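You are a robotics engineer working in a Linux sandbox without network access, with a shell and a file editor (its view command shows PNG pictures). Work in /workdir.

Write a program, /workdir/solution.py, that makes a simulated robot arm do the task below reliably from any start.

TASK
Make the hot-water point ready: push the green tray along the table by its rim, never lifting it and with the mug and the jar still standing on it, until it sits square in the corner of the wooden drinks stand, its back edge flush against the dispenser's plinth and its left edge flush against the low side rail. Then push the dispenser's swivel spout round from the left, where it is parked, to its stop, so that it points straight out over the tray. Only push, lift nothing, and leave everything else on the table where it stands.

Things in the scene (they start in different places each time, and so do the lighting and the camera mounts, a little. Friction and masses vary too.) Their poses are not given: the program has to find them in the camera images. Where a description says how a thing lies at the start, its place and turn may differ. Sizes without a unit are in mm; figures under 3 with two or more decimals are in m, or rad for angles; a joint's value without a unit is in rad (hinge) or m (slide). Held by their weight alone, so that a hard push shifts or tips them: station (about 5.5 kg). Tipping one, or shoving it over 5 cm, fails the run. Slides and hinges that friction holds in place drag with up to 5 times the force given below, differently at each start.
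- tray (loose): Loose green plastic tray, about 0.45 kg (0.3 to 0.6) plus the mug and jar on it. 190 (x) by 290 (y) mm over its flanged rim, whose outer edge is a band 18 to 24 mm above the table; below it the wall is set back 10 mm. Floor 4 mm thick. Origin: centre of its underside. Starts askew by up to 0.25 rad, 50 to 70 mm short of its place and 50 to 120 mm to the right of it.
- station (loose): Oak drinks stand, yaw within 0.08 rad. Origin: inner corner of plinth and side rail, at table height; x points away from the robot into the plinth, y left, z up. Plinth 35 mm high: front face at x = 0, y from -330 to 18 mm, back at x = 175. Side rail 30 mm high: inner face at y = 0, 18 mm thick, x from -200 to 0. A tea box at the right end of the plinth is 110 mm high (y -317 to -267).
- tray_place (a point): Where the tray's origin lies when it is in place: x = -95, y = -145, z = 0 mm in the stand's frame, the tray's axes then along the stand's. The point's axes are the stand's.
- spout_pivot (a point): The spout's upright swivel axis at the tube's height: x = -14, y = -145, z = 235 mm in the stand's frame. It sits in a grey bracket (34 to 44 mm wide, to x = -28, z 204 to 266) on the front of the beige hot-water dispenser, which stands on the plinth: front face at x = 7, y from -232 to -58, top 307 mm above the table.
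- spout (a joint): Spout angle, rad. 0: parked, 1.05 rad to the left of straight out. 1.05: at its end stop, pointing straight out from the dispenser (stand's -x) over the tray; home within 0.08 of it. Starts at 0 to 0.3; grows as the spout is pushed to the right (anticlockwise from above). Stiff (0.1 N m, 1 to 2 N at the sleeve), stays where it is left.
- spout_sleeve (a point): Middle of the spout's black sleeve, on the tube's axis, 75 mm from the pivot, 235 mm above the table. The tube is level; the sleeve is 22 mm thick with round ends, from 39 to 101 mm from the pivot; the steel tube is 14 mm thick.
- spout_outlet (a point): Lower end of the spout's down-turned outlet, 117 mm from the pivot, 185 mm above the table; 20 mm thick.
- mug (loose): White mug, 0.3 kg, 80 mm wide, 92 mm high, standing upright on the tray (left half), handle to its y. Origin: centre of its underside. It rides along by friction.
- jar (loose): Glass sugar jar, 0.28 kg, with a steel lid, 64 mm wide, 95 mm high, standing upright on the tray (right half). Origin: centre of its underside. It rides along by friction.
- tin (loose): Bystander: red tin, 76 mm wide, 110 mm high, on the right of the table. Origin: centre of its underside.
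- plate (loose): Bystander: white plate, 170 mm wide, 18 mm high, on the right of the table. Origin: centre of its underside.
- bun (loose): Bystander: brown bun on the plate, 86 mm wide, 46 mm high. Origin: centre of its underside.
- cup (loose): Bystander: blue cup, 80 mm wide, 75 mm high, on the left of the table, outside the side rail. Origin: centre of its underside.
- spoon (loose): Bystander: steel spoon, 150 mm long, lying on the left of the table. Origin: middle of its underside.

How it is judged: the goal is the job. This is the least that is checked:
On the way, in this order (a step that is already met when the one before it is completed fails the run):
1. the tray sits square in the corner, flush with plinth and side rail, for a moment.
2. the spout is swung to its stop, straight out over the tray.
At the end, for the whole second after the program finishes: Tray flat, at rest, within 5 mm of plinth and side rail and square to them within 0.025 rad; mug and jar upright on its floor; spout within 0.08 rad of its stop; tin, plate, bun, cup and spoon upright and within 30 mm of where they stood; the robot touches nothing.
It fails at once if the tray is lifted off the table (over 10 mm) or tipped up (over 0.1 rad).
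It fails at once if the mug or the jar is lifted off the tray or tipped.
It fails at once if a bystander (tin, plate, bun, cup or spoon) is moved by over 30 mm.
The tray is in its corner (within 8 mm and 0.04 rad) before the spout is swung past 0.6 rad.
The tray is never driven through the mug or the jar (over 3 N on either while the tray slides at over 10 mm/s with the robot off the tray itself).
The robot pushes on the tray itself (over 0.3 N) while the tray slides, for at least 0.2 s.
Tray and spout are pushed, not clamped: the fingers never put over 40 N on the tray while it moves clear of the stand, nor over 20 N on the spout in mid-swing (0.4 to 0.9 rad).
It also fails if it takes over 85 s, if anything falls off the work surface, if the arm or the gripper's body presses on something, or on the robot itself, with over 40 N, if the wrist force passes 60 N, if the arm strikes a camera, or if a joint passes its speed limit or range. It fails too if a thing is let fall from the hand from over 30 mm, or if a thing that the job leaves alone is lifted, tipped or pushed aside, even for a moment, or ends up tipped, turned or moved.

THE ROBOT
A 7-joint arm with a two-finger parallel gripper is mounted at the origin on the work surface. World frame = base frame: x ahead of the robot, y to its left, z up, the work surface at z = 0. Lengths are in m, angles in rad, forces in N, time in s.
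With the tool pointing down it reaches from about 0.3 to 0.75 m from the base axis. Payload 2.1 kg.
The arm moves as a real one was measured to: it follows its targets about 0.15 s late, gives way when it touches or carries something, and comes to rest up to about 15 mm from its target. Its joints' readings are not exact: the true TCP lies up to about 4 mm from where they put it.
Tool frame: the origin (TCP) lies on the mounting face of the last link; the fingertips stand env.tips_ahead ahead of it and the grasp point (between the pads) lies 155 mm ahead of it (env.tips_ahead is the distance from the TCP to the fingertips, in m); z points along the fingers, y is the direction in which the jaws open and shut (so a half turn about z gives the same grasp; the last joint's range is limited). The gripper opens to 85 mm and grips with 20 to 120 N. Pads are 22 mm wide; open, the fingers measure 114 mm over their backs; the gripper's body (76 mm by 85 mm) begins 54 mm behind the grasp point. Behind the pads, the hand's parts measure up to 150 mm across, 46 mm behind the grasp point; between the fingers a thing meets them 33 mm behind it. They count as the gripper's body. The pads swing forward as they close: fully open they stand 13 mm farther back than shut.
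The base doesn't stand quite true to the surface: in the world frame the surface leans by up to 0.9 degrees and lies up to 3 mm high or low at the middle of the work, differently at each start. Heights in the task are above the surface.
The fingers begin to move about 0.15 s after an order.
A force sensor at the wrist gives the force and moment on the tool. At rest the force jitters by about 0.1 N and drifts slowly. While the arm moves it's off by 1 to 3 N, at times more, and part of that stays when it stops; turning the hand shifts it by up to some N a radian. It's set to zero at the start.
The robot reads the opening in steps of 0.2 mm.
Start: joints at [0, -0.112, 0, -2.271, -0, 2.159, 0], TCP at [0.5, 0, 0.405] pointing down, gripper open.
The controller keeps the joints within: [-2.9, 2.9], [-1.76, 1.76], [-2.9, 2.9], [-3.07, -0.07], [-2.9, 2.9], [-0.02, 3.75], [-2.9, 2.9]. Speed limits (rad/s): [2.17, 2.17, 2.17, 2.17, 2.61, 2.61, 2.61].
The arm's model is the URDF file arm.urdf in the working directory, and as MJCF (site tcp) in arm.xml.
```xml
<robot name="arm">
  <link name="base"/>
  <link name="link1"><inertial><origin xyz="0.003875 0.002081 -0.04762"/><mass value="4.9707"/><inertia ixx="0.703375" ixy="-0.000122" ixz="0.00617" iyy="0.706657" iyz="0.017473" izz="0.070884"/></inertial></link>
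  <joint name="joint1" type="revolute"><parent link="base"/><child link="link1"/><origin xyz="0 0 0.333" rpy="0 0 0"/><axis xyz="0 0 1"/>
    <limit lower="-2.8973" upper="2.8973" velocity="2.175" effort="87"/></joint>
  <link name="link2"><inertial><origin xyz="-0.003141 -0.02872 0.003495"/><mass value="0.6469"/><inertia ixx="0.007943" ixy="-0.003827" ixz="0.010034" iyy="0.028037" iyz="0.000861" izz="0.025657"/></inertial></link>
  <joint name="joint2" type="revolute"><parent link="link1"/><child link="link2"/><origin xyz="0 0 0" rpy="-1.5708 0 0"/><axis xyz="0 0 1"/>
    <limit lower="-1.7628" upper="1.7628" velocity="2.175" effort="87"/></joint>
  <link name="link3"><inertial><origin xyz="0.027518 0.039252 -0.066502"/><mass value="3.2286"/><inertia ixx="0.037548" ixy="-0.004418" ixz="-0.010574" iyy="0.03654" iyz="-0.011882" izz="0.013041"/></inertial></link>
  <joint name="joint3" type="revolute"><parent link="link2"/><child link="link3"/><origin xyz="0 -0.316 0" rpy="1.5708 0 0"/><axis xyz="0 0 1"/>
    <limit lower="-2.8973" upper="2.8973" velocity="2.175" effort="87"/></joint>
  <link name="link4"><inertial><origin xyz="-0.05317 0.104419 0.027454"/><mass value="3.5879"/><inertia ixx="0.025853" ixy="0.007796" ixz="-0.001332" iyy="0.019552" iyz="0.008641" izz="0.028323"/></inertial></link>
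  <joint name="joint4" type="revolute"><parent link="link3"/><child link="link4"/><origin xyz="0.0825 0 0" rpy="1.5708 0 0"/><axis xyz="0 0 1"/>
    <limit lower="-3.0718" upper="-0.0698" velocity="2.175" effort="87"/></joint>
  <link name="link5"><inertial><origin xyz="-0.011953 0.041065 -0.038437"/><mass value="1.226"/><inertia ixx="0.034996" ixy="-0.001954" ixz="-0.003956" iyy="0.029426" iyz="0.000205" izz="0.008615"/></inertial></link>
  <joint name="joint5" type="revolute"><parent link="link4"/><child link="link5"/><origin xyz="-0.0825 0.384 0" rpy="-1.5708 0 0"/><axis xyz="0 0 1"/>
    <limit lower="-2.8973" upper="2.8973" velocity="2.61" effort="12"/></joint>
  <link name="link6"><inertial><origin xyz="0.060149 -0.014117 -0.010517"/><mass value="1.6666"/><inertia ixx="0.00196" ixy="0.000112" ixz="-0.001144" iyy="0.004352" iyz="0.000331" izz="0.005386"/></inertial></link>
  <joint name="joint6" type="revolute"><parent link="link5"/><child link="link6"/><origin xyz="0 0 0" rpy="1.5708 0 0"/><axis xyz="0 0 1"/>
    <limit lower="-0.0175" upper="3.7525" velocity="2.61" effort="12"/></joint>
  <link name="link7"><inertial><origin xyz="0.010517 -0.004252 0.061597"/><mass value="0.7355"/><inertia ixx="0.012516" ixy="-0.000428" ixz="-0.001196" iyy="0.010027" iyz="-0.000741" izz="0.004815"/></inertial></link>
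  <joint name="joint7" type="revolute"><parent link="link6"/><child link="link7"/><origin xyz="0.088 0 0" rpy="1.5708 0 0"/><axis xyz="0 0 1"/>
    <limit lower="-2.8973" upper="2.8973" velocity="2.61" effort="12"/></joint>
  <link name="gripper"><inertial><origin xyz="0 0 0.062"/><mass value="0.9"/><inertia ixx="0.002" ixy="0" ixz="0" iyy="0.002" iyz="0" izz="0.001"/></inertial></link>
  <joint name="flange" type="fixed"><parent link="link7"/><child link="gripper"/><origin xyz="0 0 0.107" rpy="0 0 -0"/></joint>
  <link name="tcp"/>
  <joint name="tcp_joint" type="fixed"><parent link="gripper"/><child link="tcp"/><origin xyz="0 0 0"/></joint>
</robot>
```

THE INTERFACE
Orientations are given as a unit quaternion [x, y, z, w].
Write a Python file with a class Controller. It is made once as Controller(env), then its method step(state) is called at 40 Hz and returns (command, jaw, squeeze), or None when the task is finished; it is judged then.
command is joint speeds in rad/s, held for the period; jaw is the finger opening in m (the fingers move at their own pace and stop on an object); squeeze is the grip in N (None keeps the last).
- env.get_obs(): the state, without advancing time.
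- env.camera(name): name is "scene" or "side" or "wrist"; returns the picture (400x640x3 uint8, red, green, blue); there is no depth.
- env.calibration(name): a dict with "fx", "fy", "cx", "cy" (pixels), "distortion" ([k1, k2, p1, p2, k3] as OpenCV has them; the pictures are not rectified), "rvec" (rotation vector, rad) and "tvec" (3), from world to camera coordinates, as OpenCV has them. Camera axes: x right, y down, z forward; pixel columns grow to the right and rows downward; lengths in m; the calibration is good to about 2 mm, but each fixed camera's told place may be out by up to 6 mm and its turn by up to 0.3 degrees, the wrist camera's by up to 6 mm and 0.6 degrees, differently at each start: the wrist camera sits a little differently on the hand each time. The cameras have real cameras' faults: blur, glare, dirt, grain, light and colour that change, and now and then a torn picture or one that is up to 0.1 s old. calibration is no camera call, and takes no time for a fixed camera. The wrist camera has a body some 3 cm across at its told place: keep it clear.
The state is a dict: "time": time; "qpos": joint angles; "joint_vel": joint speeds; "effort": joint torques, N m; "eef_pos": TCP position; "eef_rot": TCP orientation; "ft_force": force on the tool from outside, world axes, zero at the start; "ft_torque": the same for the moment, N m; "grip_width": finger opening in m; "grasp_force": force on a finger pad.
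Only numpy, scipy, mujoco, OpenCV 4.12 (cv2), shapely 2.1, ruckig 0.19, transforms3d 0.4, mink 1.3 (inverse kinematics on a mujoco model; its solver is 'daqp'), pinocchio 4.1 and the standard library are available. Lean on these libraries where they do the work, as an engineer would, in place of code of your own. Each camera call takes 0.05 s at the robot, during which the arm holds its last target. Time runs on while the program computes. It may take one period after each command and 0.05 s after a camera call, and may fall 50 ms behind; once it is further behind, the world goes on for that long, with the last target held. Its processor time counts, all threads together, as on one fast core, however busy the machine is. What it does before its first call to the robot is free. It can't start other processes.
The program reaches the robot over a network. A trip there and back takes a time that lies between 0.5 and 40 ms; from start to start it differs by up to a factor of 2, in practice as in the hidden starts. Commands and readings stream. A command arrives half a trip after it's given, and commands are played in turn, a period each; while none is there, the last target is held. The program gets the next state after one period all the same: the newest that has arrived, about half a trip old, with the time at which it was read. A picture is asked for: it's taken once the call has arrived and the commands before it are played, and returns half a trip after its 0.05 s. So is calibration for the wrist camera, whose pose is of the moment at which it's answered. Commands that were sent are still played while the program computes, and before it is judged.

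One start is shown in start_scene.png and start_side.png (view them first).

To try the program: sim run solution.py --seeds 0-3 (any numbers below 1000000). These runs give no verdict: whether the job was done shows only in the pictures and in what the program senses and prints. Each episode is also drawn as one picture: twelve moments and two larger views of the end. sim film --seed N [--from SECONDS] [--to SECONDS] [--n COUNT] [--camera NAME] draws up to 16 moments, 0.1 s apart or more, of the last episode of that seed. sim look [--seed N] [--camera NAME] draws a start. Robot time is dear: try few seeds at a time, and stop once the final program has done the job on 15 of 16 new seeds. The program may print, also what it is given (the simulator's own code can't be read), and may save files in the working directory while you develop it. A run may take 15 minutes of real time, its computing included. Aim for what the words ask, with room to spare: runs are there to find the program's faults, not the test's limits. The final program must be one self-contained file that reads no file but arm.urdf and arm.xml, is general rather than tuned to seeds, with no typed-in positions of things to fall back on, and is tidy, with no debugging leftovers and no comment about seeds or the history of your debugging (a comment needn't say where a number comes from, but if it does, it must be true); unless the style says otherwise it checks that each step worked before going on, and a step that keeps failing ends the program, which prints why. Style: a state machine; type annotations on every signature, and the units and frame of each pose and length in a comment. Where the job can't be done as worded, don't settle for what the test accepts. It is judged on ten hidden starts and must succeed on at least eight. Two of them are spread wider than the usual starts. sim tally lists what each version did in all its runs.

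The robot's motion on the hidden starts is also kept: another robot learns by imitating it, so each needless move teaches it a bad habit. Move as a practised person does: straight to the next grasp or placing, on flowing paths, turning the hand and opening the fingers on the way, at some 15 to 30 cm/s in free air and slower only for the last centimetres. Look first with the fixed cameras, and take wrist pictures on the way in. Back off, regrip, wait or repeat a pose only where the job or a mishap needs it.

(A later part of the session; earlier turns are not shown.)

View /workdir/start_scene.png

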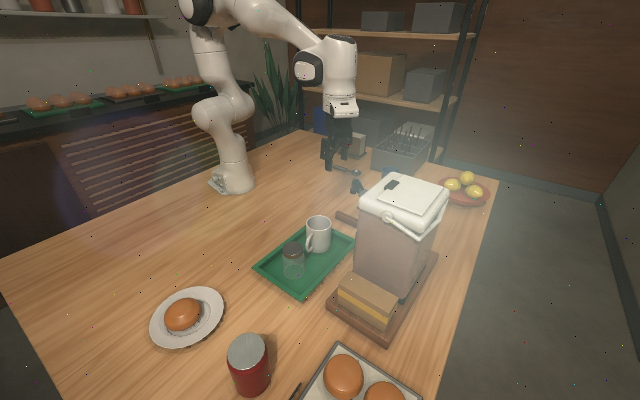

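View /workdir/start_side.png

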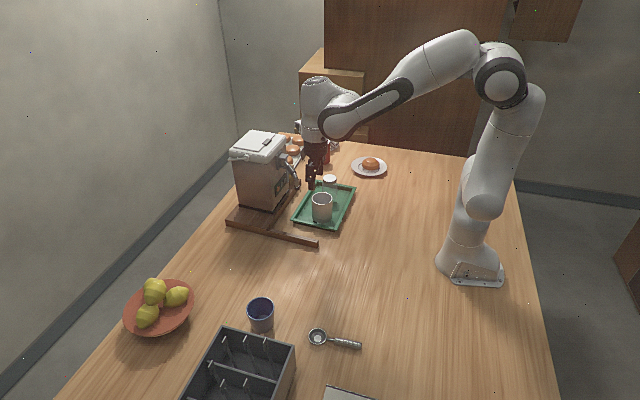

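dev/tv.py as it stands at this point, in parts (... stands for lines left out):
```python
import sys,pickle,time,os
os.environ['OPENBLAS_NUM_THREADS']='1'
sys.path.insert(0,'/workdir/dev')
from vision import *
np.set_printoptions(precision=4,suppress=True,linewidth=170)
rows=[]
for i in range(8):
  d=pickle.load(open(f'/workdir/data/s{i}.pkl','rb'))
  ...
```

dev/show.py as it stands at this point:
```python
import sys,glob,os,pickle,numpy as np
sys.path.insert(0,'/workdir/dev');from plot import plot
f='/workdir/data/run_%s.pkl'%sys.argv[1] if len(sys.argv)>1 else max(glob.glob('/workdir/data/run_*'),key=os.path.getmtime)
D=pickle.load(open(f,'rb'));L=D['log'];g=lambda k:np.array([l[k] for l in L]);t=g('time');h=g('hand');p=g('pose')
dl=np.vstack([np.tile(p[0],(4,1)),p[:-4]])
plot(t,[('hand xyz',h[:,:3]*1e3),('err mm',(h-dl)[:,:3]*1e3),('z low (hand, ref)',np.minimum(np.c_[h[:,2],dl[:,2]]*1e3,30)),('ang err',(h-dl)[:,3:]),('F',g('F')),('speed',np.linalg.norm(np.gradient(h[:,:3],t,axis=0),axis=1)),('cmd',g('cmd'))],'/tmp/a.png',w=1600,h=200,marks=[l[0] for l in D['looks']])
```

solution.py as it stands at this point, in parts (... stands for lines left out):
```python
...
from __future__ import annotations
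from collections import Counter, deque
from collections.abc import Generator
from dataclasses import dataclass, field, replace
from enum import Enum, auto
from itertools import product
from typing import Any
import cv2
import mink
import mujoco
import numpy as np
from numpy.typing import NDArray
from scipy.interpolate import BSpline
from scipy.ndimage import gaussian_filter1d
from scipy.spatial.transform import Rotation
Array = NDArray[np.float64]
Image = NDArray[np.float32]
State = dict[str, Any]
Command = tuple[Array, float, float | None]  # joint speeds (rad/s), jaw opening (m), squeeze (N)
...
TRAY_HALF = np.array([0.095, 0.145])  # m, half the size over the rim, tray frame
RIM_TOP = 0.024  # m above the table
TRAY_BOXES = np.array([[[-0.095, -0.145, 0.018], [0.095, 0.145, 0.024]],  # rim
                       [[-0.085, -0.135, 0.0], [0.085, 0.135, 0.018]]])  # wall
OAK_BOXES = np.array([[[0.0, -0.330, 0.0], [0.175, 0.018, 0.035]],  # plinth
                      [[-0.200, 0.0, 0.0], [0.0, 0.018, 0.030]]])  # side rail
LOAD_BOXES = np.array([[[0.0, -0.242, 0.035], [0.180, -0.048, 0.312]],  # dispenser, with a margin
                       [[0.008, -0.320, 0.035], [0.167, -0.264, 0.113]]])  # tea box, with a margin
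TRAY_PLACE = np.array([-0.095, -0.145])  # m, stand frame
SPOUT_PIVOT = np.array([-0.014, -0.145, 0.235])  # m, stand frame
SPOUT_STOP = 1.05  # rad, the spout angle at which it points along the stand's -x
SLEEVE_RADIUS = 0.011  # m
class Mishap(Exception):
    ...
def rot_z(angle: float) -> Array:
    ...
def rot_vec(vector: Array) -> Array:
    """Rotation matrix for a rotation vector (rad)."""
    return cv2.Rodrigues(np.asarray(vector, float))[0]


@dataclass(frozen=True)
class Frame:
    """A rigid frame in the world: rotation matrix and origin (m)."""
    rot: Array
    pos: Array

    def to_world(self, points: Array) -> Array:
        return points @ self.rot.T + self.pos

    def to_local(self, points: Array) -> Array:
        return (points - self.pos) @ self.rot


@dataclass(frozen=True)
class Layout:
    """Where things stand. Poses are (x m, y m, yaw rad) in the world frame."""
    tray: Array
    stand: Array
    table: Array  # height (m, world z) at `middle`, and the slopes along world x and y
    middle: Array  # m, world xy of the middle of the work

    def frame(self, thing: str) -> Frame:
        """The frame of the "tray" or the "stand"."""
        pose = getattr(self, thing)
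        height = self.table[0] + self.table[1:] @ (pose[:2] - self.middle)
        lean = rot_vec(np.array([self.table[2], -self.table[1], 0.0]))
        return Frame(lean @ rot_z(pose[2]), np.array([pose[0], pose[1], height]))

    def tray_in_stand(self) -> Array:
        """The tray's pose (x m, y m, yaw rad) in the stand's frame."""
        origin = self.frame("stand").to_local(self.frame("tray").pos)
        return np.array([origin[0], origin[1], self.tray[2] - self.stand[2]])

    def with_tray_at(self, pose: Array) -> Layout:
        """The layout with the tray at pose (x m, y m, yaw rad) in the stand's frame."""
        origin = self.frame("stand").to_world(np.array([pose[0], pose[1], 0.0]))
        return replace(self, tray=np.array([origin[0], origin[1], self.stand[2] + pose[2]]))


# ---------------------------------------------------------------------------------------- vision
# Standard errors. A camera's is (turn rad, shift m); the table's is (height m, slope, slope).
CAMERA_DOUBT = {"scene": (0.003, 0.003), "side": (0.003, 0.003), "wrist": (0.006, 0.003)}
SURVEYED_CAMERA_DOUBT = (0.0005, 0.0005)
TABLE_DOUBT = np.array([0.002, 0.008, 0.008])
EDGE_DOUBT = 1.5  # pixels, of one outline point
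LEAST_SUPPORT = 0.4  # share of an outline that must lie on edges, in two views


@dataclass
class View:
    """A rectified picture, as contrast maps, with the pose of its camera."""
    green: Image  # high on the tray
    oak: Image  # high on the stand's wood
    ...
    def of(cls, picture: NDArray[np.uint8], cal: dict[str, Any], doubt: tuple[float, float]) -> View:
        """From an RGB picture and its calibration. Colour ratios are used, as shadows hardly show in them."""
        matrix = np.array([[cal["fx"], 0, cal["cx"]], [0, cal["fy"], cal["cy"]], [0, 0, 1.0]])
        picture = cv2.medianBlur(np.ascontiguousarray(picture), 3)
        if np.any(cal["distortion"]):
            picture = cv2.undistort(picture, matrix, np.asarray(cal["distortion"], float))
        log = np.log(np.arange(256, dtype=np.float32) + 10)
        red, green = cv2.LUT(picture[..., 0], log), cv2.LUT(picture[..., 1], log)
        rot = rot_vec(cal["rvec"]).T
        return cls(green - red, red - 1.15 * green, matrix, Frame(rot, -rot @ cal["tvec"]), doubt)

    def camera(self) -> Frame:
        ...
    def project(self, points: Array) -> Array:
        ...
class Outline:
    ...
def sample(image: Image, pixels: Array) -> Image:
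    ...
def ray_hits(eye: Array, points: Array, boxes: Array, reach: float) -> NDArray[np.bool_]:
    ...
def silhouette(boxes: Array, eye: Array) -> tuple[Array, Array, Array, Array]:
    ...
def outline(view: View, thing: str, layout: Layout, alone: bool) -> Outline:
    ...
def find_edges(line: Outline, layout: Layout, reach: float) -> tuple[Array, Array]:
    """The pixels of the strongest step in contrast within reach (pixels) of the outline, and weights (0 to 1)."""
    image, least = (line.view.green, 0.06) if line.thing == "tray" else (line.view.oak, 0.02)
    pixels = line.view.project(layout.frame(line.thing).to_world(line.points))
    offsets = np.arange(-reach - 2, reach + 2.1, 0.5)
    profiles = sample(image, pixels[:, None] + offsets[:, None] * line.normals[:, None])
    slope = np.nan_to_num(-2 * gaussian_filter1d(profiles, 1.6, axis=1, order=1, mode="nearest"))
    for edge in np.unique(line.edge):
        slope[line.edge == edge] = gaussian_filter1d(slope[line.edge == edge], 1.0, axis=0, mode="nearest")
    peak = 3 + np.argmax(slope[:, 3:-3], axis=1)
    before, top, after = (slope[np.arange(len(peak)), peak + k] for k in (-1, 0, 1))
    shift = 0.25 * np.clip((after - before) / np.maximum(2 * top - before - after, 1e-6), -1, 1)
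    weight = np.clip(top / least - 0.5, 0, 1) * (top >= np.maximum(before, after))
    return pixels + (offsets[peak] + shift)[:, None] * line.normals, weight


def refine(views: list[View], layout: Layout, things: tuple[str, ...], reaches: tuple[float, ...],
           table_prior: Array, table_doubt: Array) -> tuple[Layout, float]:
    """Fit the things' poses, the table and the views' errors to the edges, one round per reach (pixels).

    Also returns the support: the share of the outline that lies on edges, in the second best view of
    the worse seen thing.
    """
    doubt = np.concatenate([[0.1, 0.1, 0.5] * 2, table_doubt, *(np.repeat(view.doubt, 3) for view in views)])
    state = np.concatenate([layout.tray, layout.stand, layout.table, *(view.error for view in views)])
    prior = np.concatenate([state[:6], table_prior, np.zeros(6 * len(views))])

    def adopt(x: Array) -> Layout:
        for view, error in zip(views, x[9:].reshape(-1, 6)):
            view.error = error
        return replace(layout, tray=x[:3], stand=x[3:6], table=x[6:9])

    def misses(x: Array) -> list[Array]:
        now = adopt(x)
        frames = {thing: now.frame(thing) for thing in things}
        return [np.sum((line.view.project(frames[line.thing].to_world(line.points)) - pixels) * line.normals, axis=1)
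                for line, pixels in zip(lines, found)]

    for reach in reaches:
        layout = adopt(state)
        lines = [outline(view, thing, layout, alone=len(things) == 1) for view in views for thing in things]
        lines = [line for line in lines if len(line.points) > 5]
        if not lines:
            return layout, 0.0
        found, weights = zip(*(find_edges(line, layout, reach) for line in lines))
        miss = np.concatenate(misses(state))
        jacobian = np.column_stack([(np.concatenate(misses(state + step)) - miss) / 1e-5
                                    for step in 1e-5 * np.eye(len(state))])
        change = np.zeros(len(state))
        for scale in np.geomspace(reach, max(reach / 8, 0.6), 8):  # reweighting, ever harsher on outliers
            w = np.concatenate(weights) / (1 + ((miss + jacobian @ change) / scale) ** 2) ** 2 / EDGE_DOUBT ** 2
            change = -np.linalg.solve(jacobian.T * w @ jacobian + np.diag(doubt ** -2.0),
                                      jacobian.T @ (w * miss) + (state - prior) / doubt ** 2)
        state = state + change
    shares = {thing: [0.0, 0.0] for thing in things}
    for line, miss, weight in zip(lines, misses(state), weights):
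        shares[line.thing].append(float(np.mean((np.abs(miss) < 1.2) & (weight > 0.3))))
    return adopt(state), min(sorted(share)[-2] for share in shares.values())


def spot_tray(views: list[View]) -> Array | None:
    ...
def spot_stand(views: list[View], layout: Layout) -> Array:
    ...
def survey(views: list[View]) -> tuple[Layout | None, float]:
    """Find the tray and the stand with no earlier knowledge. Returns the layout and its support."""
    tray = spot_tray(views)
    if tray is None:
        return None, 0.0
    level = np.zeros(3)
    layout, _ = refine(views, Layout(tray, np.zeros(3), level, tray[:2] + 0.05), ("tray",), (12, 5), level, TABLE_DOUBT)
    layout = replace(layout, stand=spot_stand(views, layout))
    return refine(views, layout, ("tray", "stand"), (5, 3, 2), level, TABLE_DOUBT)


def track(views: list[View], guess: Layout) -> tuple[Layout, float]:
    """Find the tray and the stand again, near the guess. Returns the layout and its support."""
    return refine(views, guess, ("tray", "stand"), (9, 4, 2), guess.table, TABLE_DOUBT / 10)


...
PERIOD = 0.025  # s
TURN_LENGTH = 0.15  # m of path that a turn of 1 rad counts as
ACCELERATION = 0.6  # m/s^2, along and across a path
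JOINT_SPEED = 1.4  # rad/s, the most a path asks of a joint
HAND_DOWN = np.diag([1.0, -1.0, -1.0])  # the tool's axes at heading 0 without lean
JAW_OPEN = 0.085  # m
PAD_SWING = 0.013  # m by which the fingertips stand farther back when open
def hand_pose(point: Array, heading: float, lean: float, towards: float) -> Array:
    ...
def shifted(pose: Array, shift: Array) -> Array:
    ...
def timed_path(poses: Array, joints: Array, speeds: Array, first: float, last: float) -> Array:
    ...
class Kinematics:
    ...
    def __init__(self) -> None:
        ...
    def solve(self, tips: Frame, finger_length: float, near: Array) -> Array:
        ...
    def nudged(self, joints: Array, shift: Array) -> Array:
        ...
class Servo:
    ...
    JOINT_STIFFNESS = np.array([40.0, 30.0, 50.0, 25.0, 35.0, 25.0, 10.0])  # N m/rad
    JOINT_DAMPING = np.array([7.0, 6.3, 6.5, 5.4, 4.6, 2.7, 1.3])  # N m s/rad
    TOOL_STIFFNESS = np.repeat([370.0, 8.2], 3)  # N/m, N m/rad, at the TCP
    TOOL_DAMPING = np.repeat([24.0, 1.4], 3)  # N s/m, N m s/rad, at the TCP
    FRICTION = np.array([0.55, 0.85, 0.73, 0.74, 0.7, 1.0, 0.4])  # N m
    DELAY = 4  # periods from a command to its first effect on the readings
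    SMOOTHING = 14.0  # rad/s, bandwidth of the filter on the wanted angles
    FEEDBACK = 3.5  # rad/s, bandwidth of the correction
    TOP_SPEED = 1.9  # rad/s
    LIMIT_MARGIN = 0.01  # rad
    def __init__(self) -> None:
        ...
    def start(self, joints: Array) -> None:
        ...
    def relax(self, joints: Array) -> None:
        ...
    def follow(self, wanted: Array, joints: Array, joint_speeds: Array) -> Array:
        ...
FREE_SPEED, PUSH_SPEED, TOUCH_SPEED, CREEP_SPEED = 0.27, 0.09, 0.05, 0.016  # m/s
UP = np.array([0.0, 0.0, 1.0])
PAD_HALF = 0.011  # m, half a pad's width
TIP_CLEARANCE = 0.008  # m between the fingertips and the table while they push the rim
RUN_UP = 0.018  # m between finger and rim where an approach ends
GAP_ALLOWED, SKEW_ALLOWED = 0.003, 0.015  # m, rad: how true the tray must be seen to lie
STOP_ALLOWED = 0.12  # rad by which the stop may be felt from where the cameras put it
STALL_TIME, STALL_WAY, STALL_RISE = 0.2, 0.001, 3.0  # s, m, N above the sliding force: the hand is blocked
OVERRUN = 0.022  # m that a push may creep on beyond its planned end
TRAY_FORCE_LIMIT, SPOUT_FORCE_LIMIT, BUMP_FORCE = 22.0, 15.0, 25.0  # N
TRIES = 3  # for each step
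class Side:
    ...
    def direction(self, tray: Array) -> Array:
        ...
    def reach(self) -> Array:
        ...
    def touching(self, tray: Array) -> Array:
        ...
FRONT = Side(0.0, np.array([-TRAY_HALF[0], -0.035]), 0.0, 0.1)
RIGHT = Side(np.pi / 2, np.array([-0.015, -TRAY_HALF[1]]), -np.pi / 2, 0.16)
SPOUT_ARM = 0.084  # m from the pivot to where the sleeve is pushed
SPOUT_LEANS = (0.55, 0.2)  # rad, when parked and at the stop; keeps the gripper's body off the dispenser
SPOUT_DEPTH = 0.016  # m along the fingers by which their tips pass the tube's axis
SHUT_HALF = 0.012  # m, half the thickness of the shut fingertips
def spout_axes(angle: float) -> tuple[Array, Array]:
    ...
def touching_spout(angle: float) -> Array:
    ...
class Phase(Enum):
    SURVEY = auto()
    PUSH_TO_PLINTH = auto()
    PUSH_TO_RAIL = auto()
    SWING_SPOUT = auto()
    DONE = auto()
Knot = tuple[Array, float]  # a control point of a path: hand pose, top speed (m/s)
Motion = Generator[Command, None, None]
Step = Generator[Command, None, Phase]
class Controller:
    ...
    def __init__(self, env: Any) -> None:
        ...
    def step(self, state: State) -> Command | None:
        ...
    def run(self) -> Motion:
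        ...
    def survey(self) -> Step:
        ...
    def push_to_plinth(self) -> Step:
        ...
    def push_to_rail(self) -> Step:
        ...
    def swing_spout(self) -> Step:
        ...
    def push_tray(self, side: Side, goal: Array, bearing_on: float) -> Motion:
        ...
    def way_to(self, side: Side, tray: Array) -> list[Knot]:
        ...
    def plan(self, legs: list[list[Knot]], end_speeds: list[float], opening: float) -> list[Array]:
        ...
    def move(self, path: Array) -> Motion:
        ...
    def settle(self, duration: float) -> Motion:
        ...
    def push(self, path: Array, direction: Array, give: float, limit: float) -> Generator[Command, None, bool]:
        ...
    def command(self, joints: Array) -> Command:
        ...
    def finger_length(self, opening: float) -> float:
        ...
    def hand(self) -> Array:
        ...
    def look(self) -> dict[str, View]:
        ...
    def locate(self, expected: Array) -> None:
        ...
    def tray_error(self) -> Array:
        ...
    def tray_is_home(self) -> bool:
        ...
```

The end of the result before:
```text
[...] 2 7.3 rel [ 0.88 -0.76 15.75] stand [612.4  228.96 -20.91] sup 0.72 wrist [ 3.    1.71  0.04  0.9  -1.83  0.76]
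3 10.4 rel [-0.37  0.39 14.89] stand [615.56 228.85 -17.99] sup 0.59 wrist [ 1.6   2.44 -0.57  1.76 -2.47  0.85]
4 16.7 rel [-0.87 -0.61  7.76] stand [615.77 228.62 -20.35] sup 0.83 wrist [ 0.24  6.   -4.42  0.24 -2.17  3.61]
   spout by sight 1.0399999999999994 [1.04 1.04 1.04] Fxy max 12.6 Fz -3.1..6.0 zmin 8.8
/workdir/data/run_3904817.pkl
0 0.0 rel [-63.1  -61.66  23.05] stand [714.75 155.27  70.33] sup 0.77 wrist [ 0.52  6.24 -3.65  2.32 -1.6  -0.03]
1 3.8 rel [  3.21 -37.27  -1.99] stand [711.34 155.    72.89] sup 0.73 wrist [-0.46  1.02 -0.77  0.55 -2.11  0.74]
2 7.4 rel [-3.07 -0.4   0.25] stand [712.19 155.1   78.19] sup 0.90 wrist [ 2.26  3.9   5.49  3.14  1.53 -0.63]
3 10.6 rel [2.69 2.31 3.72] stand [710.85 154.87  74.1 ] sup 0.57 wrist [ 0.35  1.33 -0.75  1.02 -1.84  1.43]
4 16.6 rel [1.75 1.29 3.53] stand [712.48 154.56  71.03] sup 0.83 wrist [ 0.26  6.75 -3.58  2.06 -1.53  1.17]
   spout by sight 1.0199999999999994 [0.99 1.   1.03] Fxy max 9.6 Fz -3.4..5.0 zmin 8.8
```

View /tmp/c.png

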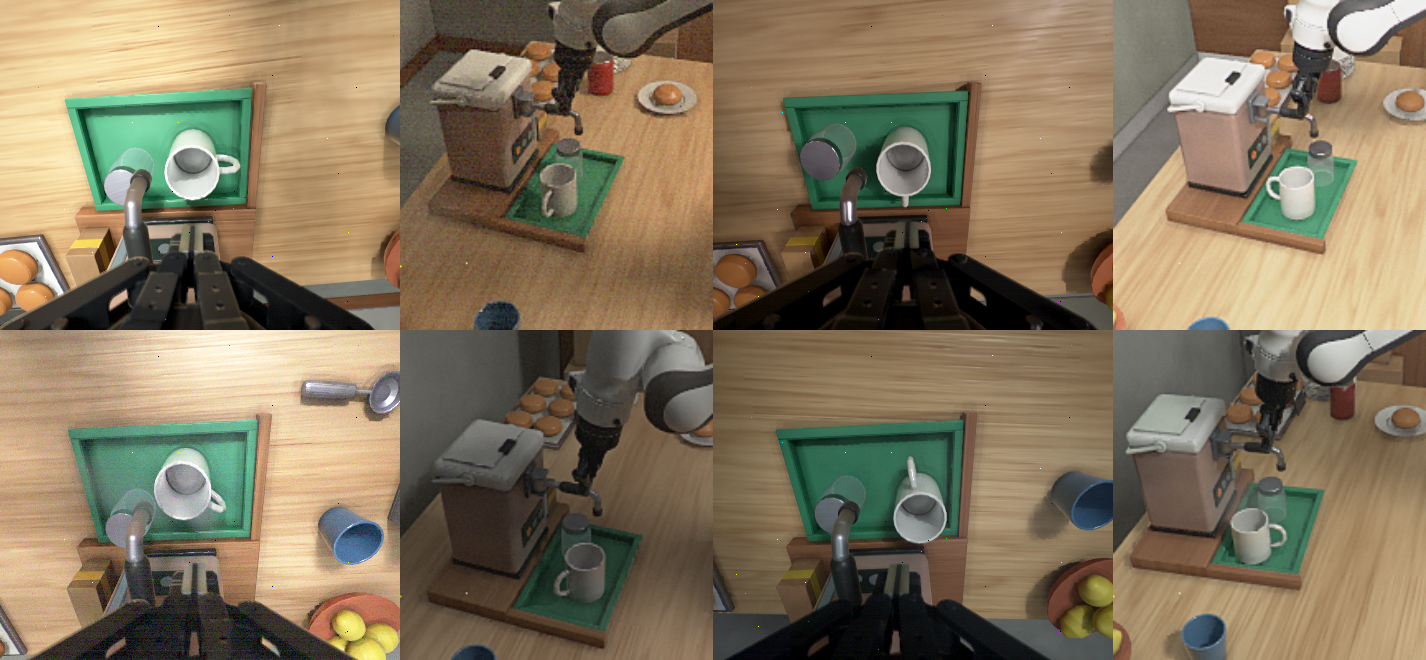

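```bash
cd /workdir; python dev/looks.py 3999150 >/dev/null; cp /tmp/b.png /tmp/a.png; python dev/looks.py 3904817 > /dev/null
```

View /tmp/a.png

View /tmp/b.png

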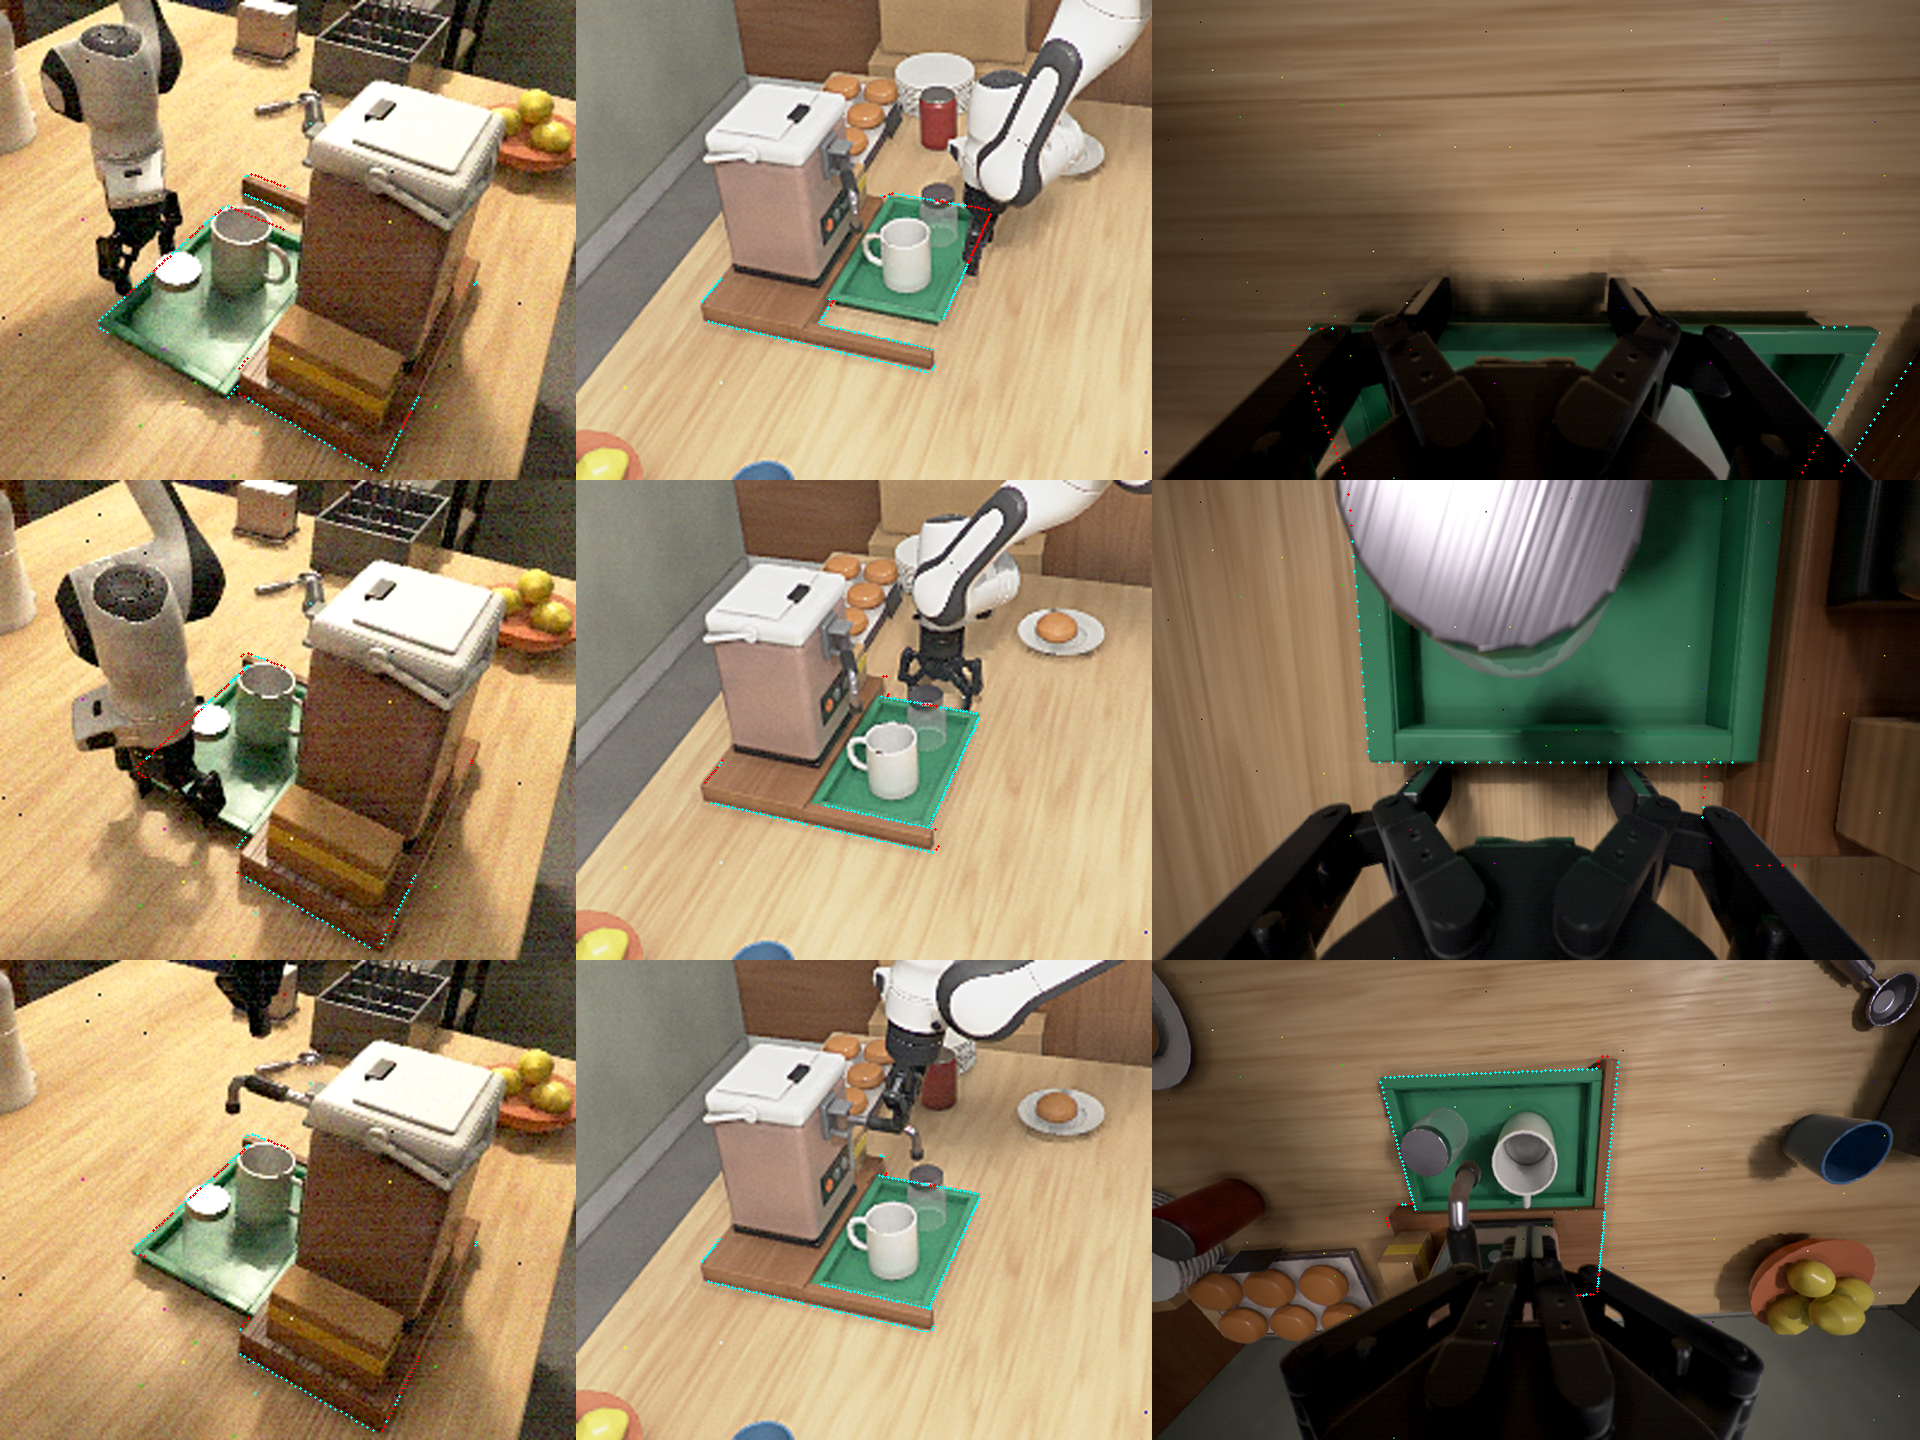

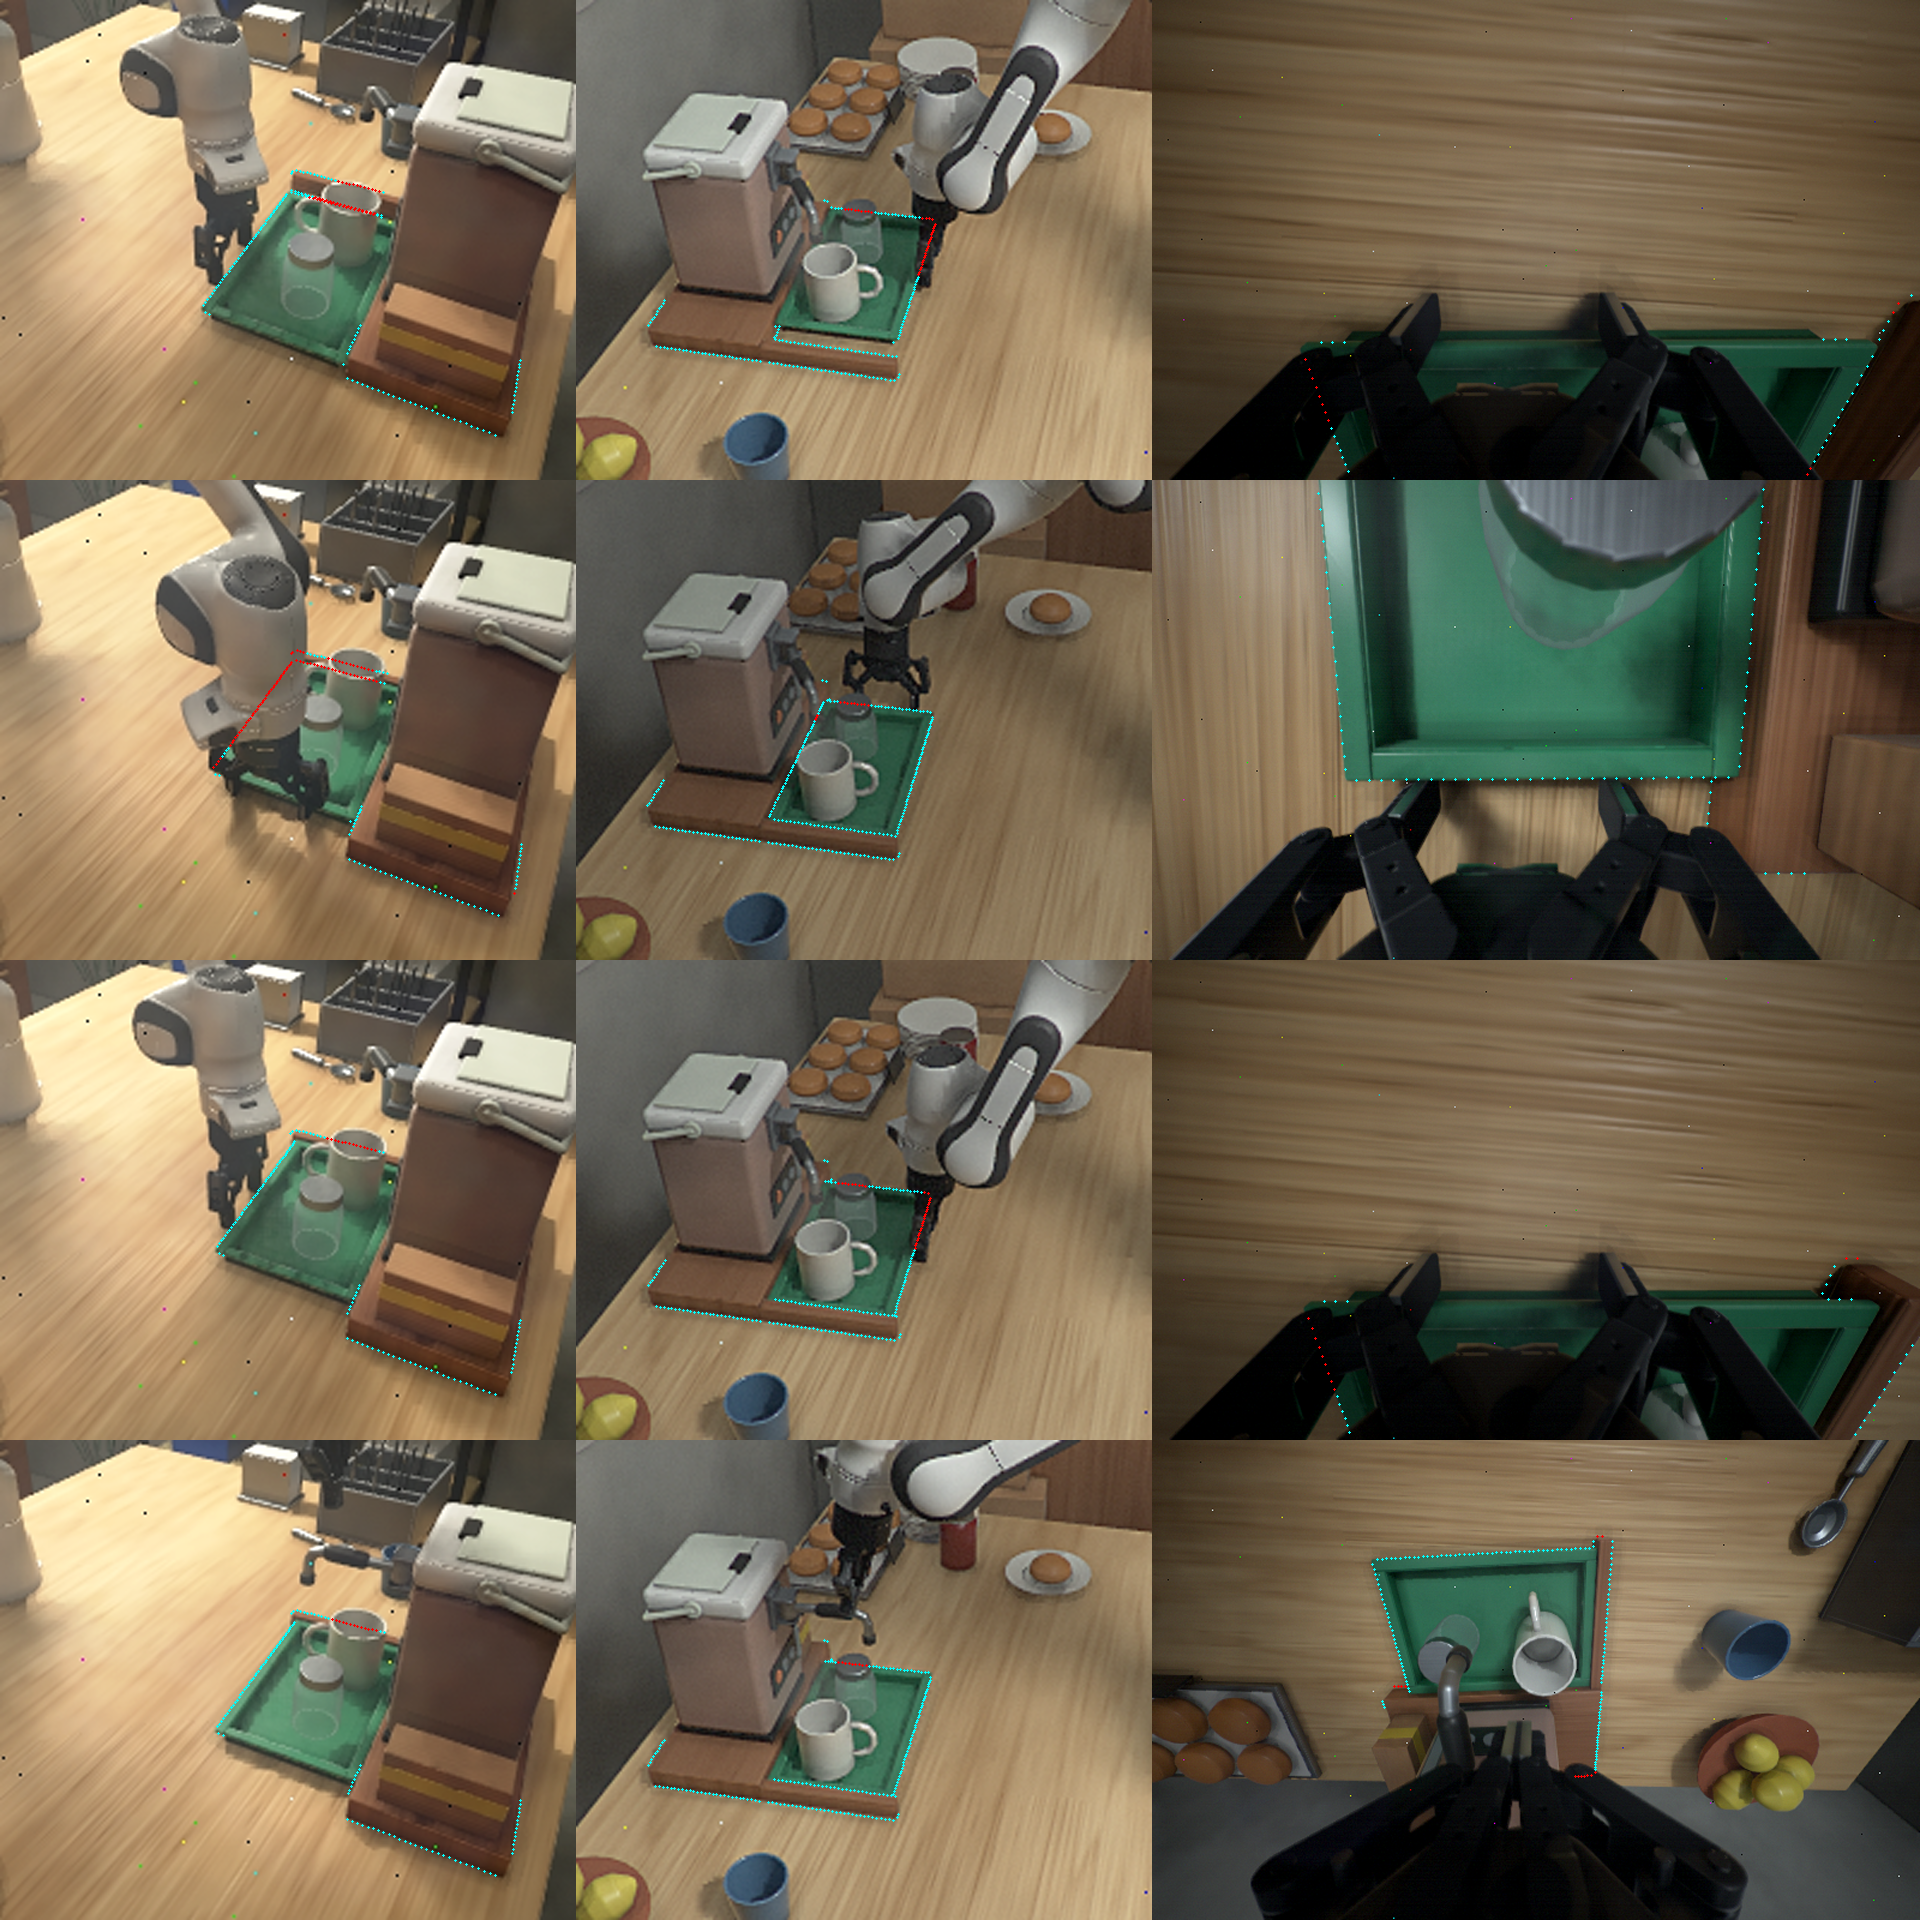

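```bash
cd /workdir; cp solution.py dev/v1.py; python - <<'E'
s=open('solution.py').read()
def rep(a,b):
    global s
    assert a in s,a
    s=s.replace(a,b)
rep('''    for reach in reaches:
        layout = adopt(state)
        lines = [outline(view, thing, layout, alone=len(things) == 1) for view in views for thing in things]
        lines = [line for line in lines if len(line.points) > 5]
        if not lines:
            return layout, 0.0
        found, weights = zip(*(find_edges(line, layout, reach) for line in lines))''','''    lines = [outline(view, thing, layout, alone=len(things) == 1) for view in views for thing in things]
    lines = [line for line in lines if len(line.points) > 5]
    if not lines:
        return layout, 0.0
    for reach in reaches:
        found, weights = zip(*(find_edges(line, adopt(state), reach) for line in lines))''')
rep("           table_prior: Array, table_doubt: Array)","           stand_doubt: Array, table_prior: Array, table_doubt: Array)")
rep("[[0.1, 0.1, 0.5] * 2, table_doubt,","[UNKNOWN_POSE_DOUBT, stand_doubt, table_doubt,")
rep("(12, 5), level,","(12, 5), UNKNOWN_POSE_DOUBT, level,");rep("(5, 3, 2), level,","(5, 3, 2), UNKNOWN_POSE_DOUBT, level,")
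rep("(9, 4, 2), guess.table","(9, 4, 2), SURVEYED_POSE_DOUBT, guess.table")
rep("TABLE_DOUBT = np","UNKNOWN_POSE_DOUBT = np.array([0.1, 0.1, 0.5])\nSURVEYED_POSE_DOUBT = np.array([0.0003, 0.0003, 0.001])\nTABLE_DOUBT = np")
rep("    green: Image  # high on the tray\n","    colour: Image  # red and green\n    green: Image  # high on the tray\n")
rep("return cls(green - red,","return cls(picture[..., :2].astype(np.float32) + 10, green - red,")
rep('''    profiles = sample(image, pixels[:, None] + offsets[:, None] * line.normals[:, None])
''','''    profiles = sample(image, pixels[:, None] + offsets[:, None] * line.normals[:, None])
    if OPT.get(line.thing):
        c = sample(line.view.colour, pixels[:, None] + offsets[:, None] * line.normals[:, None])
        from scipy.ndimage import uniform_filter1d
        c = np.nan_to_num(c, nan=50.)
        m = c.mean(axis=1, keepdims=True) if OPT[line.thing]==1 else c[:, -4:].mean(axis=1, keepdims=True)
        c = c / m
        profiles = c[..., 1] - c[..., 0] if line.thing == 'tray' else c[..., 0] - OPT['k'] * c[..., 1]
''')
s+="\nOPT={}\n"
open('dev/exp.py','w').write(s)
E
cat > dev/exp_run.py <<'E'
import os;os.environ['OPENBLAS_NUM_THREADS']='1'
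import sys,glob,pickle
sys.path.insert(0,'/workdir/dev');import exp as S
from exp import *
np.set_printoptions(precision=1,suppress=True,linewidth=200)
def one(a):
  f,opt=a;S.OPT.update(opt)
  D=pickle.load(open(f,'rb'));cams={};o=[]
  for k,(t,n,lay) in enumerate(D['looks']):
    V=[]
    for name,im,cal in D['shots'][n:n+3]:
        v=View.of(im,cal,CAMERA_DOUBT[name])
        if name in cams: v=replace(v,told=cams[name],doubt=SURVEYED_CAMERA_DOUBT)
        V.append(v)
    if k==0: L0,sup=survey(V);cams={'scene':V[0].camera(),'side':V[1].camera()};e=np.r_[V[0].error[5],V[1].error[5],V[2].error[[1,5]],L0.table[0]]*1e3
    else:
        g=Layout(**lay).tray_in_stand();L,sup=track(V,L0.with_tray_at([-.095,g[1] if k==1 else -.145,0]));r=(L.tray_in_stand()-[*TRAY_PLACE,0])*1e3
        o.append(r[[0,2]] if k==1 else r)
  return np.r_[o[0],o[1],o[-1],e]
if __name__=='__main__':
 from multiprocessing import Pool
 F=sorted(glob.glob('/workdir/data/run_*'),key=os.path.getmtime)
 for opt in eval(sys.argv[1]):
  with Pool(4) as P: R=np.array(P.map(one,[(f,opt) for f in F]))
  print(opt,'  [x yaw | x y yaw | x y yaw | scene z, side z, wrist ry z, table]');print(R if len(sys.argv)>2 else '');print('mean',R.mean(0));print('std ',R.std(0))
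E
python dev/exp_run.py "[dict(tray=0,stand=0),dict(tray=1,stand=0),dict(tray=2,stand=0),dict(tray=1,stand=1,k=1.15),dict(tray=1,stand=1,k=1.0),dict(tray=2,stand=2,k=1.15),dict(tray=1,stand=1,k=1.4)]" v
```

```text
{'tray': 0, 'stand': 0}   [x yaw | x y yaw | x y yaw | scene z, side z, wrist ry z, table]
[[ 0.1 -3.7 -1.7  1.8  7.4 -1.1  0.9 10.1 -5.6 -2.   4.2 -1.3 -2. ]
 [-1.   0.6 -2.6 -2.2 17.6 -3.  -0.8 10.1 -3.1 -1.7  7.  -1.7 -1. ]
 [-2.4  0.5 -0.2  4.1 -2.2 -1.1  3.  -5.4  0.1 -2.3  1.3 -0.8 -1.4]
 [-0.2  2.5 -3.1 -1.4 12.9 -1.5  0.5  6.2 -3.2 -2.4  4.7  3.9  1. ]
 [-0.1 -0.8 -1.7 -0.5 20.2 -0.7 -0.4  3.9 -3.3 -2.   6.2 -0.1 -1.5]]
mean [-0.7 -0.2 -1.9  0.3 11.2 -1.5  0.7  5.  -3.  -2.   4.7  0.  -1. ]
std  [0.9 2.1 1.  2.3 8.  0.8 1.3 5.7 1.8 0.3 2.  2.  1.1]
{'tray': 1, 'stand': 0}   [x yaw | x y yaw | x y yaw | scene z, side z, wrist ry z, table]
[[ 0.2 -2.6 -1.8  1.5  6.3 -1.3  0.8  9.6 -5.3 -2.   4.3 -1.2 -1.9]
 [-0.7  3.9 -2.7 -2.4 14.4 -3.   0.5 11.  -2.8 -1.6  6.7 -1.6 -0.9]
 [-1.9  1.8 -0.5  4.1 -1.8 -1.4  2.9 -5.  -1.  -2.3  1.3 -0.8 -1.6]
 [-0.1  4.3 -3.  -2.1 17.  -1.9 -1.1  7.8 -2.9 -2.1  5.2  3.9  1.3]
 [-0.2 -0.5 -2.  -0.4 19.4 -1.  -0.4  3.8 -3.2 -2.   6.2  0.1 -1.4]]
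mean [-0.5  1.4 -2.   0.2 11.1 -1.7  0.6  5.4 -3.  -2.   4.8  0.1 -0.9]
std  [0.7 2.6 0.9 2.4 7.8 0.7 1.4 5.8 1.4 0.2 1.9 2.  1.1]
{'tray': 2, 'stand': 0}   [x yaw | x y yaw | x y yaw | scene z, side z, wrist ry z, table]
[[ 0.1  2.  -1.8  3.8  7.8 -1.2  1.1 10.4 -5.4 -2.   4.2 -1.3 -1.9]
 [-0.7  4.1 -2.7 -2.4 14.3 -3.1  0.5 11.1 -2.9 -1.6  6.7 -1.7 -0.9]
 [-2.3 -2.7 -0.5  2.5 -0.  -1.4  2.9 -5.3 -0.9 -2.3  1.2 -0.8 -1.5]
 [-0.3  5.1 -3.3 -2.4 16.4 -2.1 -1.2  7.9 -2.9 -2.2  5.2  3.9  1.2]
 [ 0.1  0.3 -2.4 -1.2 15.  -0.8  0.1  4.4 -3.3 -1.9  6.1  0.  -1.4]]
mean [-0.6  1.8 -2.1  0.1 10.7 -1.7  0.7  5.7 -3.1 -2.   4.7  0.  -0.9]
std  [0.9 2.8 1.  2.6 6.1 0.8 1.4 6.  1.4 0.3 1.9 2.  1.1]
{'tray': 1, 'stand': 1, 'k': 1.15}   [x yaw | x y yaw | x y yaw | scene z, side z, wrist ry z, table]
[[ 0.  -3.8 -1.7  1.4  6.8 -1.4  0.9  9.3 -5.5 -2.   4.  -0.9 -2. ]
 [-0.6  3.6 -2.6 -2.3 13.8 -2.9  0.2 10.3 -2.7 -1.5  6.7 -1.6 -0.8]
 [-1.4 -5.1 -0.2  5.9 -4.8 -0.6  2.8 -5.3 -1.8 -2.4  1.4 -0.7 -1.8]
 [-0.1  3.4 -3.3 -1.8 15.3 -1.8 -1.1  7.5 -2.4 -1.9  5.2  3.8  1.3]
 [ 0.4 -2.  -1.1 -0.2 17.4 -0.4 -0.1  3.3 -3.3 -1.9  5.3  0.3 -1.5]]
mean [-0.3 -0.8 -1.8  0.6  9.7 -1.4  0.6  5.  -3.1 -1.9  4.5  0.2 -1. ]
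std  [0.6 3.6 1.1 2.9 8.1 0.9 1.3 5.7 1.3 0.3 1.8 1.9 1.2]
{'tray': 1, 'stand': 1, 'k': 1.0}   [x yaw | x y yaw | x y yaw | scene z, side z, wrist ry z, table]
[[-0.1 -3.1 -2.   1.7  6.8 -1.6  0.9  9.1 -5.6 -2.   4.1 -1.  -2. ]
 [-0.6  4.8 -2.7 -2.5 15.3 -3.   0.3 11.5 -2.9 -1.4  6.9 -1.6 -0.9]
 [-1.1  7.  -0.8  5.  -3.6 -0.8  2.7 -3.4 -2.2 -2.3  1.9 -0.9 -1.8]
 [-0.4  4.3 -3.7 -3.1 15.9 -2.1 -1.3  8.  -2.6 -1.7  5.6  3.7  1.3]
 [-0.2 -1.8 -2.  -0.1 17.8 -0.8 -0.4  2.7 -3.1 -1.8  5.   0.3 -1.3]]
mean [-0.5  2.2 -2.2  0.2 10.5 -1.6  0.5  5.6 -3.3 -1.8  4.7  0.1 -0.9]
std  [0.4 4.  1.  2.9 8.  0.8 1.4 5.3 1.2 0.3 1.7 1.9 1.2]
{'tray': 2, 'stand': 2, 'k': 1.15}   [x yaw | x y yaw | x y yaw | scene z, side z, wrist ry z, table]
[[-0.1  0.  -1.7  3.7  8.1 -1.3  1.2  9.9 -5.7 -2.   4.1 -1.1 -2. ]
 [-0.7  4.2 -2.7 -2.4 14.1 -3.   0.1 10.7 -2.7 -1.5  6.7 -1.7 -0.9]
 [-1.5  0.4 -0.3  5.2 -4.2 -0.5  2.8 -4.7 -2.3 -2.3  1.5 -0.8 -1.8]
 [-0.2  4.3 -3.9 -2.4 12.4 -1.9 -1.2  7.9 -2.5 -2.   5.2  3.8  1.2]
 [ 0.4 -2.  -2.2 -1.  14.  -0.4 -0.1  3.6 -3.4 -1.8  5.3  0.2 -1.5]]
mean [-0.4  1.4 -2.2  0.6  8.9 -1.4  0.6  5.5 -3.3 -1.9  4.6  0.1 -1. ]
std  [0.7 2.5 1.2 3.2 6.9 1.  1.3 5.7 1.2 0.3 1.8 1.9 1.2]
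{'tray': 1, 'stand': 1, 'k': 1.4}   [x yaw | x y yaw | x y yaw | scene z, side z, wrist ry z, table]
[[ 0.2  1.1 -1.6  1.2  6.5 -1.3  0.9  9.  -5.4 -2.   4.  -0.9 -2. ]
 [-0.4  3.  -2.4 -2.3 13.4 -2.7 -0.  10.1 -2.4 -1.6  6.5 -1.5 -0.8]
 [-1.7 -1.1  0.2  6.1 -5.7 -0.5  2.6 -6.7 -1.5 -2.4  1.1 -0.7 -1.7]
 [-0.1  3.3 -3.3 -1.7 14.7 -1.7 -1.1  7.6 -2.2 -1.6  5.4  3.8  1.3]
 [ 0.8 -3.  -0.7 -0.2 16.5  0.  -0.1  2.9 -3.4 -2.   5.   0.4 -1.5]]
mean [-0.2  0.7 -1.6  0.7  9.1 -1.3  0.4  4.6 -3.  -1.9  4.4  0.2 -0.9]
std  [0.8 2.4 1.2 3.  8.1 1.  1.3 6.1 1.3 0.3 1.8 1.9 1.2]
/workdir/dev/exp.py:224: RuntimeWarning: divide by zero encountered in divide
  c = c / m
/workdir/dev/exp.py:224: RuntimeWarning: invalid value encountered in divide
  c = c / m
/workdir/dev/exp.py:224: RuntimeWarning: divide by zero encountered in divide
  c = c / m
/workdir/dev/exp.py:224: RuntimeWarning: invalid value encountered in divide
  c = c / m
/workdir/dev/exp.py:224: RuntimeWarning: invalid value encountered in divide
  c = c / m
/workdir/dev/exp.py:224: RuntimeWarning: invalid value encountered in divide
  c = c / m
/workdir/dev/exp.py:224: RuntimeWarning: divide by zero encountered in divide
  c = c / m
/workdir/dev/exp.py:224: RuntimeWarning: invalid value encountered in divide
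  c = c / m
/workdir/dev/exp.py:224: RuntimeWarning: divide by zero encountered in divide
  c = c / m
/workdir/dev/exp.py:224: RuntimeWarning: invalid value encountered in divide
  c = c / m
/workdir/dev/exp.py:224: RuntimeWarning: invalid value encountered in divide
  c = c / m
/workdir/dev/exp.py:224: RuntimeWarning: divide by zero encountered in divide
  c = c / m
/workdir/dev/exp.py:224: RuntimeWarning: invalid value encountered in divide
  c = c / m
/workdir/dev/exp.py:224: RuntimeWarning: invalid value encountered in divide
  c = c / m
```

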